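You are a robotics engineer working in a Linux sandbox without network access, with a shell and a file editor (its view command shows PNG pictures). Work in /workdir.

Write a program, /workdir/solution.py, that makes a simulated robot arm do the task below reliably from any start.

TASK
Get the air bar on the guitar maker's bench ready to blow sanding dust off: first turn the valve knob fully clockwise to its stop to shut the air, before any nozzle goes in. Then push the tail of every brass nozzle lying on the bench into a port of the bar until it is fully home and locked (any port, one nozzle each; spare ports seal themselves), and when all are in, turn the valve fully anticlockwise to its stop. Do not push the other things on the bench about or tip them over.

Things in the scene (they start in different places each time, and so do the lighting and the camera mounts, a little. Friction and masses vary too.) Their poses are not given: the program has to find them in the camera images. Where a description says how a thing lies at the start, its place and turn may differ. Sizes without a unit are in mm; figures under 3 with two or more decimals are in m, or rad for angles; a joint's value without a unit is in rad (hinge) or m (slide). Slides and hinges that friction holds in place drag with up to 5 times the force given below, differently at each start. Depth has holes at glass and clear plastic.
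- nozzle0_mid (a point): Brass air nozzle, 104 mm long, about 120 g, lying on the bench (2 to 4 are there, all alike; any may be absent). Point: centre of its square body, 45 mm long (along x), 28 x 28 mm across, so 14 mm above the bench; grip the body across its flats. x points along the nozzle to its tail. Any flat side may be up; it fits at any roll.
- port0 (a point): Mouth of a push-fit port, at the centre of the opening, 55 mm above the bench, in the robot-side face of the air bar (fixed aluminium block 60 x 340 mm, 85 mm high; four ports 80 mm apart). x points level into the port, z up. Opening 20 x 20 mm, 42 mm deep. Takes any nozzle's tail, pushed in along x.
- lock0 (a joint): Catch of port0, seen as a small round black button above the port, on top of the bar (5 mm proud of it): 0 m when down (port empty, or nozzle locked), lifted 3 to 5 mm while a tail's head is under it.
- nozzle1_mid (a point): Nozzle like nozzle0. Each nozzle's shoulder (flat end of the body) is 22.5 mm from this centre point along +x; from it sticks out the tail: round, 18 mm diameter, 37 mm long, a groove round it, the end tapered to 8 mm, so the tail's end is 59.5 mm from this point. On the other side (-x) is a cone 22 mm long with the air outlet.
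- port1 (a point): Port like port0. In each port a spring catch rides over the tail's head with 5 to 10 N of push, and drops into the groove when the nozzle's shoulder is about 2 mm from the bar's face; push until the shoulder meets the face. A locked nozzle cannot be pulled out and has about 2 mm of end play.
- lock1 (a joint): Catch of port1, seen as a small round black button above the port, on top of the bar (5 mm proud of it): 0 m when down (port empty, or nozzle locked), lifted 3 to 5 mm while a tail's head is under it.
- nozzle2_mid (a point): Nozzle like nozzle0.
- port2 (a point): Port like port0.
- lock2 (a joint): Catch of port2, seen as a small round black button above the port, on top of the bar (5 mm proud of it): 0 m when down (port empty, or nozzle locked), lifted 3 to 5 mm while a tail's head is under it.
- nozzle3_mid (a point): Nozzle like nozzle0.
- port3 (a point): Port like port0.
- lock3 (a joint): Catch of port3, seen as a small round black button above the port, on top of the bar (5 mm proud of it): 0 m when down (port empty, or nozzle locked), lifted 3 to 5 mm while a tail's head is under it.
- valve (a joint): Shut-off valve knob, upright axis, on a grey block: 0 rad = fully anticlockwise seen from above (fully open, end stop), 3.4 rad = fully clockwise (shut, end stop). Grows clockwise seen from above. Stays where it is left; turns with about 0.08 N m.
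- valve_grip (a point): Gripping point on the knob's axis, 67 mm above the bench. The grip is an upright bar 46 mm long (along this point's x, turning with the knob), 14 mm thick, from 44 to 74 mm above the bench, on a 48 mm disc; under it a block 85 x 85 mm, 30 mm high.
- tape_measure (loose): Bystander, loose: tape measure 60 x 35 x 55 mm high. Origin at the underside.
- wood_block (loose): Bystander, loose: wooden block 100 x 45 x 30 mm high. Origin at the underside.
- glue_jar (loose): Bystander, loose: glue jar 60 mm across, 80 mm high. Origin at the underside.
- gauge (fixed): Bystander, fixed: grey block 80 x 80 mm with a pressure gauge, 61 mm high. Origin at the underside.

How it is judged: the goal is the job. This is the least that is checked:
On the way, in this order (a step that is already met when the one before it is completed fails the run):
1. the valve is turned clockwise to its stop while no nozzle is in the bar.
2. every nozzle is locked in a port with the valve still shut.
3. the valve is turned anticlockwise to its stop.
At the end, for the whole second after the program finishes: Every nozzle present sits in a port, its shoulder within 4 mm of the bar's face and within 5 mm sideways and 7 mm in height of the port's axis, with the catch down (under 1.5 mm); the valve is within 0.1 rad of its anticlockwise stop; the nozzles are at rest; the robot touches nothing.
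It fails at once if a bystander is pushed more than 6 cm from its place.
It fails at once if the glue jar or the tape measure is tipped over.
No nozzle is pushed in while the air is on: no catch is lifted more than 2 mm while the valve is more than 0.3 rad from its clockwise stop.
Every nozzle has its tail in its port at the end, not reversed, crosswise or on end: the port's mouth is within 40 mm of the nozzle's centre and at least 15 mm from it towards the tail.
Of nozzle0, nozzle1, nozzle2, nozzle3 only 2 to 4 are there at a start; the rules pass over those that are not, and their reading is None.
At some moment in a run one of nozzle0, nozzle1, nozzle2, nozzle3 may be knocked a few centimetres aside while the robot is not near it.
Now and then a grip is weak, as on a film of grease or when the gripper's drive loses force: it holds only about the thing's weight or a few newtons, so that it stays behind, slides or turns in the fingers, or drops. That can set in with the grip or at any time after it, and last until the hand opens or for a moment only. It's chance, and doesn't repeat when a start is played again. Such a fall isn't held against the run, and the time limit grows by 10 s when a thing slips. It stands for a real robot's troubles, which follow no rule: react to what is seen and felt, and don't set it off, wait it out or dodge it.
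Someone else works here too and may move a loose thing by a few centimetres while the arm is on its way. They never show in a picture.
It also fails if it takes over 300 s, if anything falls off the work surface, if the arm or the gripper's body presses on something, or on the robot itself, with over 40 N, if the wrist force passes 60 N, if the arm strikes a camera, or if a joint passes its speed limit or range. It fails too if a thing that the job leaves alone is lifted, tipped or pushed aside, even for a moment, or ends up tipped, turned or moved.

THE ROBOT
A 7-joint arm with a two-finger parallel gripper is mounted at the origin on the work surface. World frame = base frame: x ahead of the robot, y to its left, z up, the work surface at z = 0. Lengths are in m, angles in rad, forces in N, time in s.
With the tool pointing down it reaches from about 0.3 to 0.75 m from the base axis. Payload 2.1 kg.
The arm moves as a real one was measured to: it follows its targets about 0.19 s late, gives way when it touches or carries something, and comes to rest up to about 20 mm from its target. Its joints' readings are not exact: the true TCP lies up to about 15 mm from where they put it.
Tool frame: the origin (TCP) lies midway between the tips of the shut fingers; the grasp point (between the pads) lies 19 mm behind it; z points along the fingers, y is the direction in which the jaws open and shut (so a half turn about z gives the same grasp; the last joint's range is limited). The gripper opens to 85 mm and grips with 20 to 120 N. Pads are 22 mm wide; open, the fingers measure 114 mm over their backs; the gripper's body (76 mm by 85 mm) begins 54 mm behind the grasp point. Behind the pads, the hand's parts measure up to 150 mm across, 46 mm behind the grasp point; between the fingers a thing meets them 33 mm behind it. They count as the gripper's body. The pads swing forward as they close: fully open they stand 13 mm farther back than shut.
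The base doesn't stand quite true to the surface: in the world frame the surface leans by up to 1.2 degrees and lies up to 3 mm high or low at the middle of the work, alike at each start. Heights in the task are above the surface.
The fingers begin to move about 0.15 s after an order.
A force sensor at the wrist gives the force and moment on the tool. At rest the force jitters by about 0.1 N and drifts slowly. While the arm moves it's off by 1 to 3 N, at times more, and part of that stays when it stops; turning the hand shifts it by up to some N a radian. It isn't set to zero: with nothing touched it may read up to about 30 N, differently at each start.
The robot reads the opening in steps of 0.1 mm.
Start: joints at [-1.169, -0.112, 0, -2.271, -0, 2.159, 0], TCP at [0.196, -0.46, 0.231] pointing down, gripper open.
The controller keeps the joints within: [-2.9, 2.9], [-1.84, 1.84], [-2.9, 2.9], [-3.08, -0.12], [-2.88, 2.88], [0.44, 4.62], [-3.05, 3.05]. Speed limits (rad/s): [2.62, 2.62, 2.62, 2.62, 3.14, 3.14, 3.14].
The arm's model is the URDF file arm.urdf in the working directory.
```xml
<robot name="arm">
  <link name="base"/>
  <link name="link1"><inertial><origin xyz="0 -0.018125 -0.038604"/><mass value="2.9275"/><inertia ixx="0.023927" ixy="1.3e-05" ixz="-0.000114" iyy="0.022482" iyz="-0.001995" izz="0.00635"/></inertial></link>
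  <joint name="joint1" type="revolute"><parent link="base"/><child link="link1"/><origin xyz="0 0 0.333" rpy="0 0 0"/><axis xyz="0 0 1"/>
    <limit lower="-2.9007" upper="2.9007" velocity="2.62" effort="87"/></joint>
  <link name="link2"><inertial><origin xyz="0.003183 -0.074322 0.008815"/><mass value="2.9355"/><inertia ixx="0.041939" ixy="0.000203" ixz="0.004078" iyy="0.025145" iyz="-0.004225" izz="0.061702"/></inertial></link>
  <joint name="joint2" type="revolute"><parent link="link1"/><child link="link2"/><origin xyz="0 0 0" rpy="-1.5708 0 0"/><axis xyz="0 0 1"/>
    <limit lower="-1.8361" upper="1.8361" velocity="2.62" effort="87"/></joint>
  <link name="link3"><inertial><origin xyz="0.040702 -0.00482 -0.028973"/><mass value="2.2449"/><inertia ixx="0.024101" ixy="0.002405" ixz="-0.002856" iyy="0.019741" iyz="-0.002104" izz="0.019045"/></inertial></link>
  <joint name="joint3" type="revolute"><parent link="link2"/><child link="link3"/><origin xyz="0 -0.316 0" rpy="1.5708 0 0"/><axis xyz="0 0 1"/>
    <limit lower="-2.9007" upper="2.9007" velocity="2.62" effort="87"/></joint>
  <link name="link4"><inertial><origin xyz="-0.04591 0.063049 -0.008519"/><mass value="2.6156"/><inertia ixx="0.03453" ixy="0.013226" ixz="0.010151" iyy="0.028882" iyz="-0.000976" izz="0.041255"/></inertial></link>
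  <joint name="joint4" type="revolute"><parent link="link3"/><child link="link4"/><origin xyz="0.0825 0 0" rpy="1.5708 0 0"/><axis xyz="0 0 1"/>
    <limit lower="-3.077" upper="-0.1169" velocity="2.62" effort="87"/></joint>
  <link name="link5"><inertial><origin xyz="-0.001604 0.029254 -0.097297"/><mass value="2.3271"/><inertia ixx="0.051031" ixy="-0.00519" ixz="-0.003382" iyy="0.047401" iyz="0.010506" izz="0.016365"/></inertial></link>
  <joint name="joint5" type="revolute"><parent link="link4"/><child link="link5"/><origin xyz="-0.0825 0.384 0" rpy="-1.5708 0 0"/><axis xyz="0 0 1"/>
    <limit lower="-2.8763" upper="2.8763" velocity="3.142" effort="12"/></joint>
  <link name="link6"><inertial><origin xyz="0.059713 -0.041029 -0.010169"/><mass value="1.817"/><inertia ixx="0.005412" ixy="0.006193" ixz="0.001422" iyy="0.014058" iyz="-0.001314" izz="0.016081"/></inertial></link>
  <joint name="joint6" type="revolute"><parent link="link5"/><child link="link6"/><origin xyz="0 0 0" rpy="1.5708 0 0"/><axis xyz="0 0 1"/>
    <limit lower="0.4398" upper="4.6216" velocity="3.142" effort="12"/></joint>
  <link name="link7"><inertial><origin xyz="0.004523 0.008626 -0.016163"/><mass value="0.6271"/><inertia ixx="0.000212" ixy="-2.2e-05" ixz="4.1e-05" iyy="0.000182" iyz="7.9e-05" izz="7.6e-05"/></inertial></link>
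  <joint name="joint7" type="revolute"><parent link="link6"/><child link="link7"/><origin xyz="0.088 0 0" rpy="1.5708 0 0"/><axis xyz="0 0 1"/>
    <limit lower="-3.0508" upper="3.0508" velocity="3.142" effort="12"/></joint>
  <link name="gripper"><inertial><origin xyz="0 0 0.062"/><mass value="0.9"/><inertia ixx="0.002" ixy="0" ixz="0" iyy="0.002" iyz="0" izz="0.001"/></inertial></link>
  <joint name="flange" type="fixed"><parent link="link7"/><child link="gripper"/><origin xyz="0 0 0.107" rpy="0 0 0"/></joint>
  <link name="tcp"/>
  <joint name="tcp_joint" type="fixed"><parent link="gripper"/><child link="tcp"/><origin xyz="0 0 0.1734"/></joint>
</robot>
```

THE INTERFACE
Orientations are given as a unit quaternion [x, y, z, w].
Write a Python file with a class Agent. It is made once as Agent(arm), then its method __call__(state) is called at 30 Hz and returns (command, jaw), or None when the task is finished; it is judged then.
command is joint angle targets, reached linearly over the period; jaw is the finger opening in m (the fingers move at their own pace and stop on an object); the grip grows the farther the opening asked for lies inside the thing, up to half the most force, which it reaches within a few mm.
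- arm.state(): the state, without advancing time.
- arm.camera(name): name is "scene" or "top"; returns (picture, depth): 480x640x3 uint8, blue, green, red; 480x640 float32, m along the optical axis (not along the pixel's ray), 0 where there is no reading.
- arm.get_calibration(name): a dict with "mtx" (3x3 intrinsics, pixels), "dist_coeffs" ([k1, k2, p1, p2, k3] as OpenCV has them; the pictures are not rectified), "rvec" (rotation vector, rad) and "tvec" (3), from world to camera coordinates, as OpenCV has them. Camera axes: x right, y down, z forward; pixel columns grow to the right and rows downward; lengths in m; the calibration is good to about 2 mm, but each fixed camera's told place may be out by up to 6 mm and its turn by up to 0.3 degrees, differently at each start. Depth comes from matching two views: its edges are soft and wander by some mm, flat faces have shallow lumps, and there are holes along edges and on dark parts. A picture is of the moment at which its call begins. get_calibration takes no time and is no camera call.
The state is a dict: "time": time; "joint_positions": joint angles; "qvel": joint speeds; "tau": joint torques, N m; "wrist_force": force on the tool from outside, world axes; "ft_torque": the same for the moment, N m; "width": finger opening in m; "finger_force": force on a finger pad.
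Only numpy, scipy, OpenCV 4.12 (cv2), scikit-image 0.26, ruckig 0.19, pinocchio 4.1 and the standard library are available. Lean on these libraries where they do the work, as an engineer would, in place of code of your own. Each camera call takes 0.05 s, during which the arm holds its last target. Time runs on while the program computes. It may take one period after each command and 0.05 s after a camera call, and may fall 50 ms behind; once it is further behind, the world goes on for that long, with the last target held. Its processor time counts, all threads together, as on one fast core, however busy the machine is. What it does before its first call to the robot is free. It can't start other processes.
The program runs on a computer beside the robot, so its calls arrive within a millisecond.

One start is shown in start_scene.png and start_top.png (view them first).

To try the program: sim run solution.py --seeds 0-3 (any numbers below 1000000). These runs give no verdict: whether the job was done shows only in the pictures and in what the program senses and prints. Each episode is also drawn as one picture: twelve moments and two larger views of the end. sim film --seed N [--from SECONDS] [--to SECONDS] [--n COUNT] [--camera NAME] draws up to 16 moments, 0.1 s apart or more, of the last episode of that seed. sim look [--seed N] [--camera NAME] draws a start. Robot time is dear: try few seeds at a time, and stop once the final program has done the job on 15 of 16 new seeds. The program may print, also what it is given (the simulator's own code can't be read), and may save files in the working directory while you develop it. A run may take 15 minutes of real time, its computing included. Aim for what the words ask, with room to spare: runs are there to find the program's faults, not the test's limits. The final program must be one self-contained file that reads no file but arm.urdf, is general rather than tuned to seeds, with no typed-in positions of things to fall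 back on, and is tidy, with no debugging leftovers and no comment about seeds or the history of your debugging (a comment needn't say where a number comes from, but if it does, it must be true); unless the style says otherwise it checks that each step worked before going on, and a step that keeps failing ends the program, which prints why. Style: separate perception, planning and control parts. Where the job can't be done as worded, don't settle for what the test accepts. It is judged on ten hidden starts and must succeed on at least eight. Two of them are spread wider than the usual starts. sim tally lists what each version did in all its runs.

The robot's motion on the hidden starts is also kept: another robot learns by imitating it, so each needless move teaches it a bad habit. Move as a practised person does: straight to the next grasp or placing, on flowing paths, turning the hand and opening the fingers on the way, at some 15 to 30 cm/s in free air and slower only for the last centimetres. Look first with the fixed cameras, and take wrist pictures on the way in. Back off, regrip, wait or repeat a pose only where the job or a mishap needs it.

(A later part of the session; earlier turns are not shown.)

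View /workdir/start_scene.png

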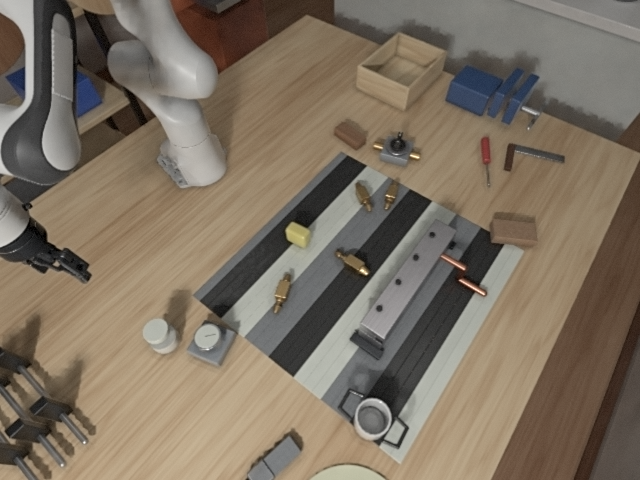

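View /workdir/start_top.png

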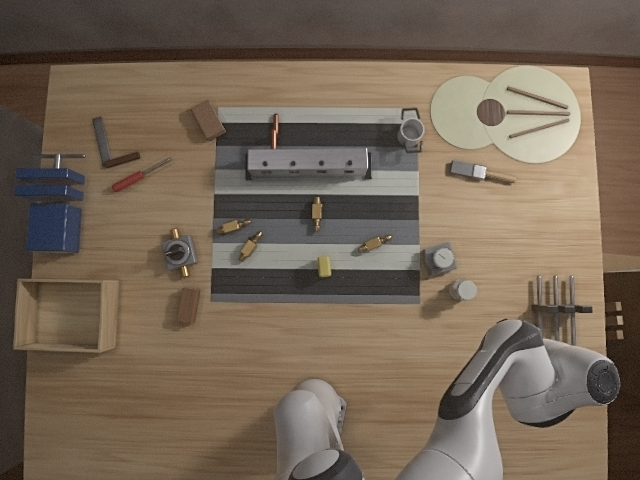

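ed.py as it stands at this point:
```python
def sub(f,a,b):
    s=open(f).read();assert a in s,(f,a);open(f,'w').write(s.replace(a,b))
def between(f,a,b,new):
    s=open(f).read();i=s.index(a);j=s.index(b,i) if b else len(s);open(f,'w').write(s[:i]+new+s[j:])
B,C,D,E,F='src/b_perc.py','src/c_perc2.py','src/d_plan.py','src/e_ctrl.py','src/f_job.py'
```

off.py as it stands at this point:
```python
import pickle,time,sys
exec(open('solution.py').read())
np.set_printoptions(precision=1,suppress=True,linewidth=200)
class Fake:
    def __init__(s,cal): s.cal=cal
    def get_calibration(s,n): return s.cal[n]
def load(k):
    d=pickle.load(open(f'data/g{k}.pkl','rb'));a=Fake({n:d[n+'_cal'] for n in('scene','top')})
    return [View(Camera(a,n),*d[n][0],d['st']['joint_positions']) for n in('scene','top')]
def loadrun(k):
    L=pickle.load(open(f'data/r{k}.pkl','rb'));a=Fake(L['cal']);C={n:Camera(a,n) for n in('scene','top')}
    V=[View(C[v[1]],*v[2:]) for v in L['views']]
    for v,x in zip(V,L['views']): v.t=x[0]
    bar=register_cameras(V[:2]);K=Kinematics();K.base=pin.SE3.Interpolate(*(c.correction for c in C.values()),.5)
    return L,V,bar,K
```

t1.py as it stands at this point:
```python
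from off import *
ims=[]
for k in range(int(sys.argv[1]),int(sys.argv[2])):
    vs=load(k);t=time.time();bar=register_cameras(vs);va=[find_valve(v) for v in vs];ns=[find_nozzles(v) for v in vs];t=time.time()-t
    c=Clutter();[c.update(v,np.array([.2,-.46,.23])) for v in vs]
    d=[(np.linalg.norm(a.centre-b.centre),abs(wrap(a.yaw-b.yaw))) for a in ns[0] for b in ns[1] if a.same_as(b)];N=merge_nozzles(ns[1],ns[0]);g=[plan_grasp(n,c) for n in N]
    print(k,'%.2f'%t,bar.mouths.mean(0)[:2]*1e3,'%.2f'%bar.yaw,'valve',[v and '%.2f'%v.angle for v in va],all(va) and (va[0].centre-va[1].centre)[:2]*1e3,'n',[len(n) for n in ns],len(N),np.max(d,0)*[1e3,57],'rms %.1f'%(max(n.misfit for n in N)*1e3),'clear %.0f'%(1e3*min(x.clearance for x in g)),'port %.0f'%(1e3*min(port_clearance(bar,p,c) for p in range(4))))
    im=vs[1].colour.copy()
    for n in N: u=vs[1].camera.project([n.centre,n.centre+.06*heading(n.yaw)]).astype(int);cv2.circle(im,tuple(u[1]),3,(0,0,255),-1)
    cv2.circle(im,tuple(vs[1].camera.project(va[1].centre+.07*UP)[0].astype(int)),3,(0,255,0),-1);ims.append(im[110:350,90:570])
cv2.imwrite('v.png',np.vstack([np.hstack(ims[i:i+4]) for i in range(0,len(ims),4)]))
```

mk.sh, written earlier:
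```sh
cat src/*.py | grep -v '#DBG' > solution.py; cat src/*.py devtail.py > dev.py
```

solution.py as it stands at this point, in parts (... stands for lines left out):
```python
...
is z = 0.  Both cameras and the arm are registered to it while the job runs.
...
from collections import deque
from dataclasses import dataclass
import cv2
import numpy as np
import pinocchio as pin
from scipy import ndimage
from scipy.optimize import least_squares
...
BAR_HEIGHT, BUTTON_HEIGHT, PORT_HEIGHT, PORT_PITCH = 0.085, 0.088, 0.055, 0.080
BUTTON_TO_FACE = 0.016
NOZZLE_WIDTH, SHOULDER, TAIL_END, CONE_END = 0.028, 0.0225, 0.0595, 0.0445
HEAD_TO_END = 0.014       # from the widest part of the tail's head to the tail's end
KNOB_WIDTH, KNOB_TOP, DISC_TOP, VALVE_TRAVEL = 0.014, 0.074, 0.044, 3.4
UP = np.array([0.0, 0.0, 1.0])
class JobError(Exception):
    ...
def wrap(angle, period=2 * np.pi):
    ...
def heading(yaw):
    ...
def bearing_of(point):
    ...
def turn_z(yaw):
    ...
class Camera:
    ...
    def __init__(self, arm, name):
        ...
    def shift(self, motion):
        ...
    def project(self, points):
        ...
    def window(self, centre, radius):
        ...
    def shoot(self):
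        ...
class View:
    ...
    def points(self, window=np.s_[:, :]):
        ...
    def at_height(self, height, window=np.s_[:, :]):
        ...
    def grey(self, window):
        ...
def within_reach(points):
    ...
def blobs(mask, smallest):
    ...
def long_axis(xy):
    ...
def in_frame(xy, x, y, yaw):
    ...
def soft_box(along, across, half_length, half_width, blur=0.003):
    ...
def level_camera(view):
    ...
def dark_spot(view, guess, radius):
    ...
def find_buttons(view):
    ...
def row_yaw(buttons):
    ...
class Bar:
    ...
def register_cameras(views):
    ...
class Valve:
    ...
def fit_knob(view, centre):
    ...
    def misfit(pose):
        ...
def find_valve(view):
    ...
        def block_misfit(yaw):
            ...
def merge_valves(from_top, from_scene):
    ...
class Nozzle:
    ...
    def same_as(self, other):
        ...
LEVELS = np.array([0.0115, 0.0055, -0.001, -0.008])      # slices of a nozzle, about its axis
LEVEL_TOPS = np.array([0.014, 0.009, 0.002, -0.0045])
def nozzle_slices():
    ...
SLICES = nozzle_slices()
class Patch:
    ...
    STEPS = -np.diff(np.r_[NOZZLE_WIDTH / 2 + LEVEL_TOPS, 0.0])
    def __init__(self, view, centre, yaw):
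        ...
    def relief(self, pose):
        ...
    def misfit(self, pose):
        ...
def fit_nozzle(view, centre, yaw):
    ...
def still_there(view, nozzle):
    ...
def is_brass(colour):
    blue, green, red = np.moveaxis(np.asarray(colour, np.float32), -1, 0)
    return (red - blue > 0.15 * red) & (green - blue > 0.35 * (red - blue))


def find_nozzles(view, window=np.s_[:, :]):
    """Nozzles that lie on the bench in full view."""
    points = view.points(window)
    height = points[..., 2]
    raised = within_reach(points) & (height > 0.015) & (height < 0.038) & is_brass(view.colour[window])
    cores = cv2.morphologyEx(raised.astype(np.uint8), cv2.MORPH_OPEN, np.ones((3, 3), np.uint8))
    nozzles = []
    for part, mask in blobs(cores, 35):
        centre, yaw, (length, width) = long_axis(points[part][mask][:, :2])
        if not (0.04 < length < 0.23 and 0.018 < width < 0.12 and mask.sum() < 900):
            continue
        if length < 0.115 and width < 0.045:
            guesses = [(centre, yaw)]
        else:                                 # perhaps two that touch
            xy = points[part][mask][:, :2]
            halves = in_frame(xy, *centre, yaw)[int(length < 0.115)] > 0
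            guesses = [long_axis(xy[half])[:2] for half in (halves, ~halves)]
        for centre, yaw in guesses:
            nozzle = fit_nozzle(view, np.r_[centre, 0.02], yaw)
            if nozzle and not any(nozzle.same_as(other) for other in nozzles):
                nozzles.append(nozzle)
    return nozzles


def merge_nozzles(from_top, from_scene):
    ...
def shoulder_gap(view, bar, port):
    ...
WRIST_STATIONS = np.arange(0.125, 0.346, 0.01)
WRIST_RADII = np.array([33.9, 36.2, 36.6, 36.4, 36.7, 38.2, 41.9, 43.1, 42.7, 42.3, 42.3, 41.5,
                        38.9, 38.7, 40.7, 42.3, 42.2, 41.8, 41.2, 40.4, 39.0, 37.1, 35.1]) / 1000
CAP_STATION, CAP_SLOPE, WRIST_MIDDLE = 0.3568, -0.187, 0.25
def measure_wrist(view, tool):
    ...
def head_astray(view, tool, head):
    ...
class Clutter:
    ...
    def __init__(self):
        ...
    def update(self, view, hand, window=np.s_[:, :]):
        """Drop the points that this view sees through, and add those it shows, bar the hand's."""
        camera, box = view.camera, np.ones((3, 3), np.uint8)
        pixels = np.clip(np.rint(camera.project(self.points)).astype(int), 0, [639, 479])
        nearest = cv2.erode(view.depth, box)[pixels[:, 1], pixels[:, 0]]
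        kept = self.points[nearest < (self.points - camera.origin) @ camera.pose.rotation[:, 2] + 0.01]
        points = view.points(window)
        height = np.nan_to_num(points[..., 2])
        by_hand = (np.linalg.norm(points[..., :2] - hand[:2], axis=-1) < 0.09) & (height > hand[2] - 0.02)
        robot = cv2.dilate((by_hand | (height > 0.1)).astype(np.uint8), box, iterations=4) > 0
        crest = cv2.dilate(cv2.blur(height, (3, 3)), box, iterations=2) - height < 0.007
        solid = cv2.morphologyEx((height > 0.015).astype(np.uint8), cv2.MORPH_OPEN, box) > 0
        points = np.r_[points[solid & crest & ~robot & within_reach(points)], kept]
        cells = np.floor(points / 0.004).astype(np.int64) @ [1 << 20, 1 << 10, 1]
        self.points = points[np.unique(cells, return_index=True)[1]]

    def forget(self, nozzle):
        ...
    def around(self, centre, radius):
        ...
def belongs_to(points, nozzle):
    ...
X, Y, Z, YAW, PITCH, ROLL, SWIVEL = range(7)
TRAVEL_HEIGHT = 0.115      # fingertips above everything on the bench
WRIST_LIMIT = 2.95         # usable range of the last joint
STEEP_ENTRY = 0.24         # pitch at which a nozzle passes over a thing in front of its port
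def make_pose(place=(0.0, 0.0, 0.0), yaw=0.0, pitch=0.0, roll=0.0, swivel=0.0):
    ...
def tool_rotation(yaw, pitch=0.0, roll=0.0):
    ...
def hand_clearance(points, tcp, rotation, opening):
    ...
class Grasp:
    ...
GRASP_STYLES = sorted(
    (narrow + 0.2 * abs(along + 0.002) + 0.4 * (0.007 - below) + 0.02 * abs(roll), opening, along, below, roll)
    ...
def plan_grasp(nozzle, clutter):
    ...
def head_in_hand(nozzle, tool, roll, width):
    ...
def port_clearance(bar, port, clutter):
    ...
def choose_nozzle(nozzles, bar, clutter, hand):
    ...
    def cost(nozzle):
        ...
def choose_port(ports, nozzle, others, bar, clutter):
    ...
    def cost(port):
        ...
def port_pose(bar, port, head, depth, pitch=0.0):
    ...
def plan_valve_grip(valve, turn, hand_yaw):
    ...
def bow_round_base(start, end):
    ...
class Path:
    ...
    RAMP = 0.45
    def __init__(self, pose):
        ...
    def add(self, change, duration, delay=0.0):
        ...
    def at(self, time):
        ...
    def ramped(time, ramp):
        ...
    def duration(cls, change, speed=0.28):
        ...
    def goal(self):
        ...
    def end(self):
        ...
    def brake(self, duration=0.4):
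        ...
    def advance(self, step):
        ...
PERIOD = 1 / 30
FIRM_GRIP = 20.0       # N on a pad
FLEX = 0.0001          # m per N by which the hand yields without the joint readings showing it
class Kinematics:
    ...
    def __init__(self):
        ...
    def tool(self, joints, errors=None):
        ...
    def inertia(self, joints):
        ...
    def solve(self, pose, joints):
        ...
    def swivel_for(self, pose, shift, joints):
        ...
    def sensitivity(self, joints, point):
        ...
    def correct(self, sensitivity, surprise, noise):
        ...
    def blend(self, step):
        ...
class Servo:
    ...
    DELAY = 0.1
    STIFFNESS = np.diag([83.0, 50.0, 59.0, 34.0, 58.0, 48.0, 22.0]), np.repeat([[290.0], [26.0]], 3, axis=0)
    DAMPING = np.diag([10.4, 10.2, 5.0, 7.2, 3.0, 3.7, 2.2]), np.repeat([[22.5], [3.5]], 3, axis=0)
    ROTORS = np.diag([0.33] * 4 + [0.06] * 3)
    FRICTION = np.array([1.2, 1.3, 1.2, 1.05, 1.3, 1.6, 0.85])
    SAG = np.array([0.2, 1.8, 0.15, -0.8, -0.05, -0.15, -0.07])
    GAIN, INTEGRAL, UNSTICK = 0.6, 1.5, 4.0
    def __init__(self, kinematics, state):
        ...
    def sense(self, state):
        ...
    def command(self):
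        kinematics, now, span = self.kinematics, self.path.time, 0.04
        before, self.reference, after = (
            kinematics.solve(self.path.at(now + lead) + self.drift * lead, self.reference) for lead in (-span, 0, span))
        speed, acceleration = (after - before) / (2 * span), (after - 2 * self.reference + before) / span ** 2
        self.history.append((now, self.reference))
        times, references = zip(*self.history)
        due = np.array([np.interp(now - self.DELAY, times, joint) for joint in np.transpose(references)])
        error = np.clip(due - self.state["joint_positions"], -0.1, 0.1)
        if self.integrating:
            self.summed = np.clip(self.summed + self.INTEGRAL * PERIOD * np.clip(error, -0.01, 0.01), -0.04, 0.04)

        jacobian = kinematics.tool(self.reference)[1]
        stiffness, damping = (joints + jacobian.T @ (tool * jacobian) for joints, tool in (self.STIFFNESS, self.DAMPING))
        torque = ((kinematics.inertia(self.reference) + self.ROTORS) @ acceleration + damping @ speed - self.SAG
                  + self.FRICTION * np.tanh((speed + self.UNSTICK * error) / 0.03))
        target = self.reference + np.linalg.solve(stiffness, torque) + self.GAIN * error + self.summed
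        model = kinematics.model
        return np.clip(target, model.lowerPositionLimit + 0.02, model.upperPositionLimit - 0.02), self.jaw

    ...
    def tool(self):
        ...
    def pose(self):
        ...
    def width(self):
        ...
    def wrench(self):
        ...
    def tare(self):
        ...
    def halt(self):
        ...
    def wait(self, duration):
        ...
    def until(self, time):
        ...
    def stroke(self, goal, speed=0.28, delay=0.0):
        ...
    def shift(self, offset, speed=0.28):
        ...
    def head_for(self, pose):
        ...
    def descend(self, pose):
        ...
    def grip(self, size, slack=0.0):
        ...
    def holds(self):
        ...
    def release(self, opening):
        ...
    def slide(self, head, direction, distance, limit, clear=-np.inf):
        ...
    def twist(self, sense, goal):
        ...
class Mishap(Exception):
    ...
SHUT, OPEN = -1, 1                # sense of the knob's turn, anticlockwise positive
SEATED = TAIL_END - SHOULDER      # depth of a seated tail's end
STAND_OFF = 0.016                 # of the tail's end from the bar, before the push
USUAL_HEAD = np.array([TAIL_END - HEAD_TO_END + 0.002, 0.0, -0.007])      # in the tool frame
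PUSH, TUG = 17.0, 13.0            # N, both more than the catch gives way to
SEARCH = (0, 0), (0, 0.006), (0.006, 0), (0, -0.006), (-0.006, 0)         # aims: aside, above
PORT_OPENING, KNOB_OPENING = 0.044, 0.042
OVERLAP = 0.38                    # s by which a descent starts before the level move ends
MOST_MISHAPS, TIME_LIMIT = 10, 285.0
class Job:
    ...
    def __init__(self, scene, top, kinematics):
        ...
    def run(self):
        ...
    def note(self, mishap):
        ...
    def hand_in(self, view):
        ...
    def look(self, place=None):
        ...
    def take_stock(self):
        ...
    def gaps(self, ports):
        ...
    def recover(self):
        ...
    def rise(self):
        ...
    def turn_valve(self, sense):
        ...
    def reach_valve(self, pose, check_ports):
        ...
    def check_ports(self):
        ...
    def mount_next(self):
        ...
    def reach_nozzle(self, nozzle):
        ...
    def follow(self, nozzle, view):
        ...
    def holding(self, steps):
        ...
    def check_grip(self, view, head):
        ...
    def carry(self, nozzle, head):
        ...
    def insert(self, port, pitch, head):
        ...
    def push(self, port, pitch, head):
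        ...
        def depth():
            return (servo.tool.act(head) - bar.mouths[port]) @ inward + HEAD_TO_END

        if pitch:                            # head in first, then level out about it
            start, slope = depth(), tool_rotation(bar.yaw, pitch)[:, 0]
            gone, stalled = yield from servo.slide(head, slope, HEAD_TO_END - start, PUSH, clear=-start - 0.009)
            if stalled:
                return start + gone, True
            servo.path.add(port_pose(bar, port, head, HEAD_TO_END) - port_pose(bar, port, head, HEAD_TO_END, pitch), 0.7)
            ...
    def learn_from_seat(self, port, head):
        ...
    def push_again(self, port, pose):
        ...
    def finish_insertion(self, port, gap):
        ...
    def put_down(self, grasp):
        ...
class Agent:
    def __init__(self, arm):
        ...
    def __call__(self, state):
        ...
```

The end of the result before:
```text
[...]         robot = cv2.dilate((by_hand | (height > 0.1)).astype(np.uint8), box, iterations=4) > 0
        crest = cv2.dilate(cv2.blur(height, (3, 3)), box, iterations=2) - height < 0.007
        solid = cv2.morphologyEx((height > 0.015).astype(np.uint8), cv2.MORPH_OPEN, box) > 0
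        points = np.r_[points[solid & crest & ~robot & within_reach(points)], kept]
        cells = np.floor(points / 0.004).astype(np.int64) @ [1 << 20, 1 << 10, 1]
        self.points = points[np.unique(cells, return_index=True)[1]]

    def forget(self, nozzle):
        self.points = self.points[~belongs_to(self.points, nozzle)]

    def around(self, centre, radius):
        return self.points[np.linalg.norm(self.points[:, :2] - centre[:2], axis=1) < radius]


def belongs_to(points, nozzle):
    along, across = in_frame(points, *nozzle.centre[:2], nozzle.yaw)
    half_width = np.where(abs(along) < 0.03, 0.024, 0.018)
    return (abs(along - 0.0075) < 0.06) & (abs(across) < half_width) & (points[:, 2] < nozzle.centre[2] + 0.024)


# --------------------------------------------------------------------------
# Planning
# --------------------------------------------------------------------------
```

```bash
cd /workdir; python3 - <<'X'
from ed import *
sub(E,"        stiffness, damping = (joints + jacobian.T @ (tool * jacobian) for joints, tool in (self.STIFFNESS, self.DAMPING))","        stiffness, damping = (joints + jacobian.T @ (tool * jacobian)\n                              for joints, tool in (self.STIFFNESS, self.DAMPING))")
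sub(F,"            servo.path.add(port_pose(bar, port, head, HEAD_TO_END) - port_pose(bar, port, head, HEAD_TO_END, pitch), 0.7)","            level, pitched = (port_pose(bar, port, head, HEAD_TO_END, angle) for angle in (0.0, pitch))\n            servo.path.add(level - pitched, 0.7)")
sub(C,"those it shows, bar the hand's.","those it shows, except the hand's.")
X
sh mk.sh; cat > t8.py <<'E'
from off import *
np.set_printoptions(precision=2)
R={0:[],1:[]};W={0:[],1:[]};miss=0
for k in range(36):
    vs=load(k);register_cameras(vs);N=find_nozzles(vs[1])
    for j,v in enumerate(vs):
        P=v.points();f=lambda m:(lambda b,g,r:[(r-b)/r,(g-b)/(r-b)])(*np.median(v.colour[m],0))
        ok=(P[...,2]>.022)&(P[...,2]<.036)
        for n in N:
            m=ok&(np.linalg.norm(P[...,:2]-n.centre[:2],axis=-1)<.015)
            if m.sum()>10:R[j].append(f(m))
        m=ok&(P[...,0]>.3)&(P[...,0]<.38)&(P[...,1]>.3)&(P[...,1]<.42)
        if m.sum()>100:W[j].append(f(m))
for j in (0,1):print(np.percentile(R[j],[0,5,50,100],axis=0).T,np.percentile(W[j],[0,50,95,100],axis=0).T)
E
python3 t8.py
```

```text
[[0.36 0.37 0.41 0.48]
 [0.54 0.55 0.59 0.65]] [[0.37 0.39 0.44 0.45]
 [0.37 0.4  0.43 0.44]]
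[[0.41 0.42 0.46 0.5 ]
 [0.54 0.56 0.61 0.65]] [[0.4  0.43 0.48 0.49]
 [0.36 0.39 0.42 0.43]]
```

```bash
cd /workdir; python3 - <<'X'
from ed import *
sub(B,"(green - blue > 0.35 * (red - blue))","(green - blue > 0.47 * (red - blue))")
sub(B,"    raised = within_reach(points) & (height > 0.015) & (height < 0.038) & is_brass(view.colour[window])\n","    brass = is_brass(cv2.blur(view.colour[window], (3, 3)))\n    raised = within_reach(points) & (height > 0.015) & (height < 0.038) & brass\n")
X
sh mk.sh; OMP_NUM_THREADS=1 python3 t1.py 0 36 | sed 's/.* n \[/[/' | cut -c1-34 | paste - - - -; grep -n print solution.py; md5sum solution.py; sim run solution.py --seeds 100-103
```

```text
[2, 2] 2 [2.5 3.3] rms 3.5 clear 3	[3, 3] 3 [2.  3.3] rms 3.9 clear 1	[4, 4] 4 [4.2 8.5] rms 3.7 clear 3	[4, 4] 4 [5.  2.9] rms 3.9 clear 3
[3, 3] 3 [6.3 3.7] rms 3.9 clear 4	[3, 3] 3 [3.  2.7] rms 4.2 clear 3	[4, 4] 4 [2.7 2.2] rms 3.4 clear 1	[2, 2] 2 [4.4 2.8] rms 3.9 clear 7
[2, 2] 2 [1.3 5.1] rms 3.6 clear 1	[3, 3] 3 [3.2 1.6] rms 3.9 clear 3	[3, 3] 3 [4.8 3.4] rms 4.0 clear 1	[2, 2] 2 [2.5 2.3] rms 3.9 clear 1
[4, 4] 4 [2.5 3.1] rms 3.3 clear 1	[4, 4] 4 [5.2 3.1] rms 3.6 clear 1	[4, 4] 4 [2.7 3.1] rms 3.4 clear 1	[2, 2] 2 [4.6 3.7] rms 4.4 clear 2
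[3, 3] 3 [3.9 1.5] rms 3.6 clear 1	[3, 3] 3 [3.5 6.6] rms 4.1 clear 2	[3, 3] 3 [5.2 1.5] rms 4.3 clear 1	[2, 2] 2 [2.9 3. ] rms 3.6 clear 2
[2, 2] 2 [1.6 3.4] rms 3.3 clear 4	[4, 4] 4 [2.  4.5] rms 4.0 clear 6	[2, 2] 2 [1.6 3.4] rms 3.5 clear 3	[3, 3] 3 [3.9 2.7] rms 3.8 clear 1
[2, 2] 2 [3.2 1.7] rms 3.7 clear 5	[4, 4] 4 [3.  2.3] rms 3.9 clear 1	[2, 2] 2 [2.2 1.7] rms 3.4 clear 3	[4, 4] 4 [2.6 2.4] rms 4.0 clear 1
[2, 2] 2 [4.3 1. ] rms 3.9 clear 1	[4, 4] 4 [4.4 3.2] rms 3.7 clear 4	[3, 3] 3 [2.6 4.7] rms 3.8 clear 2	[3, 3] 3 [4.2 5. ] rms 3.5 clear 1
[4, 4] 4 [3.4 4. ] rms 3.6 clear 6	[2, 2] 2 [3.2 2.3] rms 4.0 clear 5	[3, 3] 3 [3.1 2.6] rms 3.8 clear 1	[4, 4] 4 [4.2 6.5] rms 3.7 clear 1
1032:        print(f"Mishap: {mishap}.")
1125:            print("The knob is not surely at its stop; taking a new grip.")
1365:            print("Done: all nozzles are locked in and the air is on.")
1368:            print(f"Giving up: {error}.")
c1ad17a20cd2b3596e54fc51ee33c095  solution.py
seed 100: stopped at 30.88 s: the force at the wrist passed 60 N (30.88 s, 0.58 s of it while the program computed)
  peaks (forces smoothed over 0.04 s; joint_speed as a share of its limit): {'wrist_N': 67.7, 'joint_speed': 0.73}; upsets: ['nozzle3 knocked at 8.7 s']
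  printed:
    Mishap: a nozzle is no longer where it lay.
    Mishap: a finger met something on the way down to a nozzle.
    Mishap: a finger met something on the way down to a nozzle.
    Mishap: a finger met something on the way down to a nozzle.
seed 101: ran (25.82 s, 0.12 s of it while the program computed)
  peaks (forces smoothed over 0.04 s; joint_speed as a share of its limit): {'wrist_N': 23.26, 'joint_speed': 0.63}
  printed:
    Done: all nozzles are locked in and the air is on.
seed 102: ran (57.11 s, 0.12 s of it while the program computed)
  peaks (forces smoothed over 0.04 s; joint_speed as a share of its limit): {'wrist_N': 24.02, 'joint_speed': 0.8}; upsets: ['nozzle0 was moved 26 mm at 1.5 s', 'nozzle2 knocked at 29.3 s']
  printed:
    Mishap: a nozzle would not go into port 1.
    Done: all nozzles are locked in and the air is on.
seed 103: ran (32.52 s, 0.14 s of it while the program computed)
  peaks (forces smoothed over 0.04 s; joint_speed as a share of its limit): {'wrist_N': 22.18, 'joint_speed': 0.76}; upsets: ['nozzle0 was moved 18 mm at 2.1 s']
  printed:
    Done: all nozzles are locked in and the air is on.
seed 100 drawn, picture: /workdir/pics/film_61_100.png
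seed 101 drawn, picture: /workdir/pics/film_61_101.png
seed 102 drawn, picture: /workdir/pics/film_61_102.png
seed 103 drawn, picture: /workdir/pics/film_61_103.png
4 run
```

View /workdir/pics/film_61_100.png

View /workdir/pics/film_61_102.png

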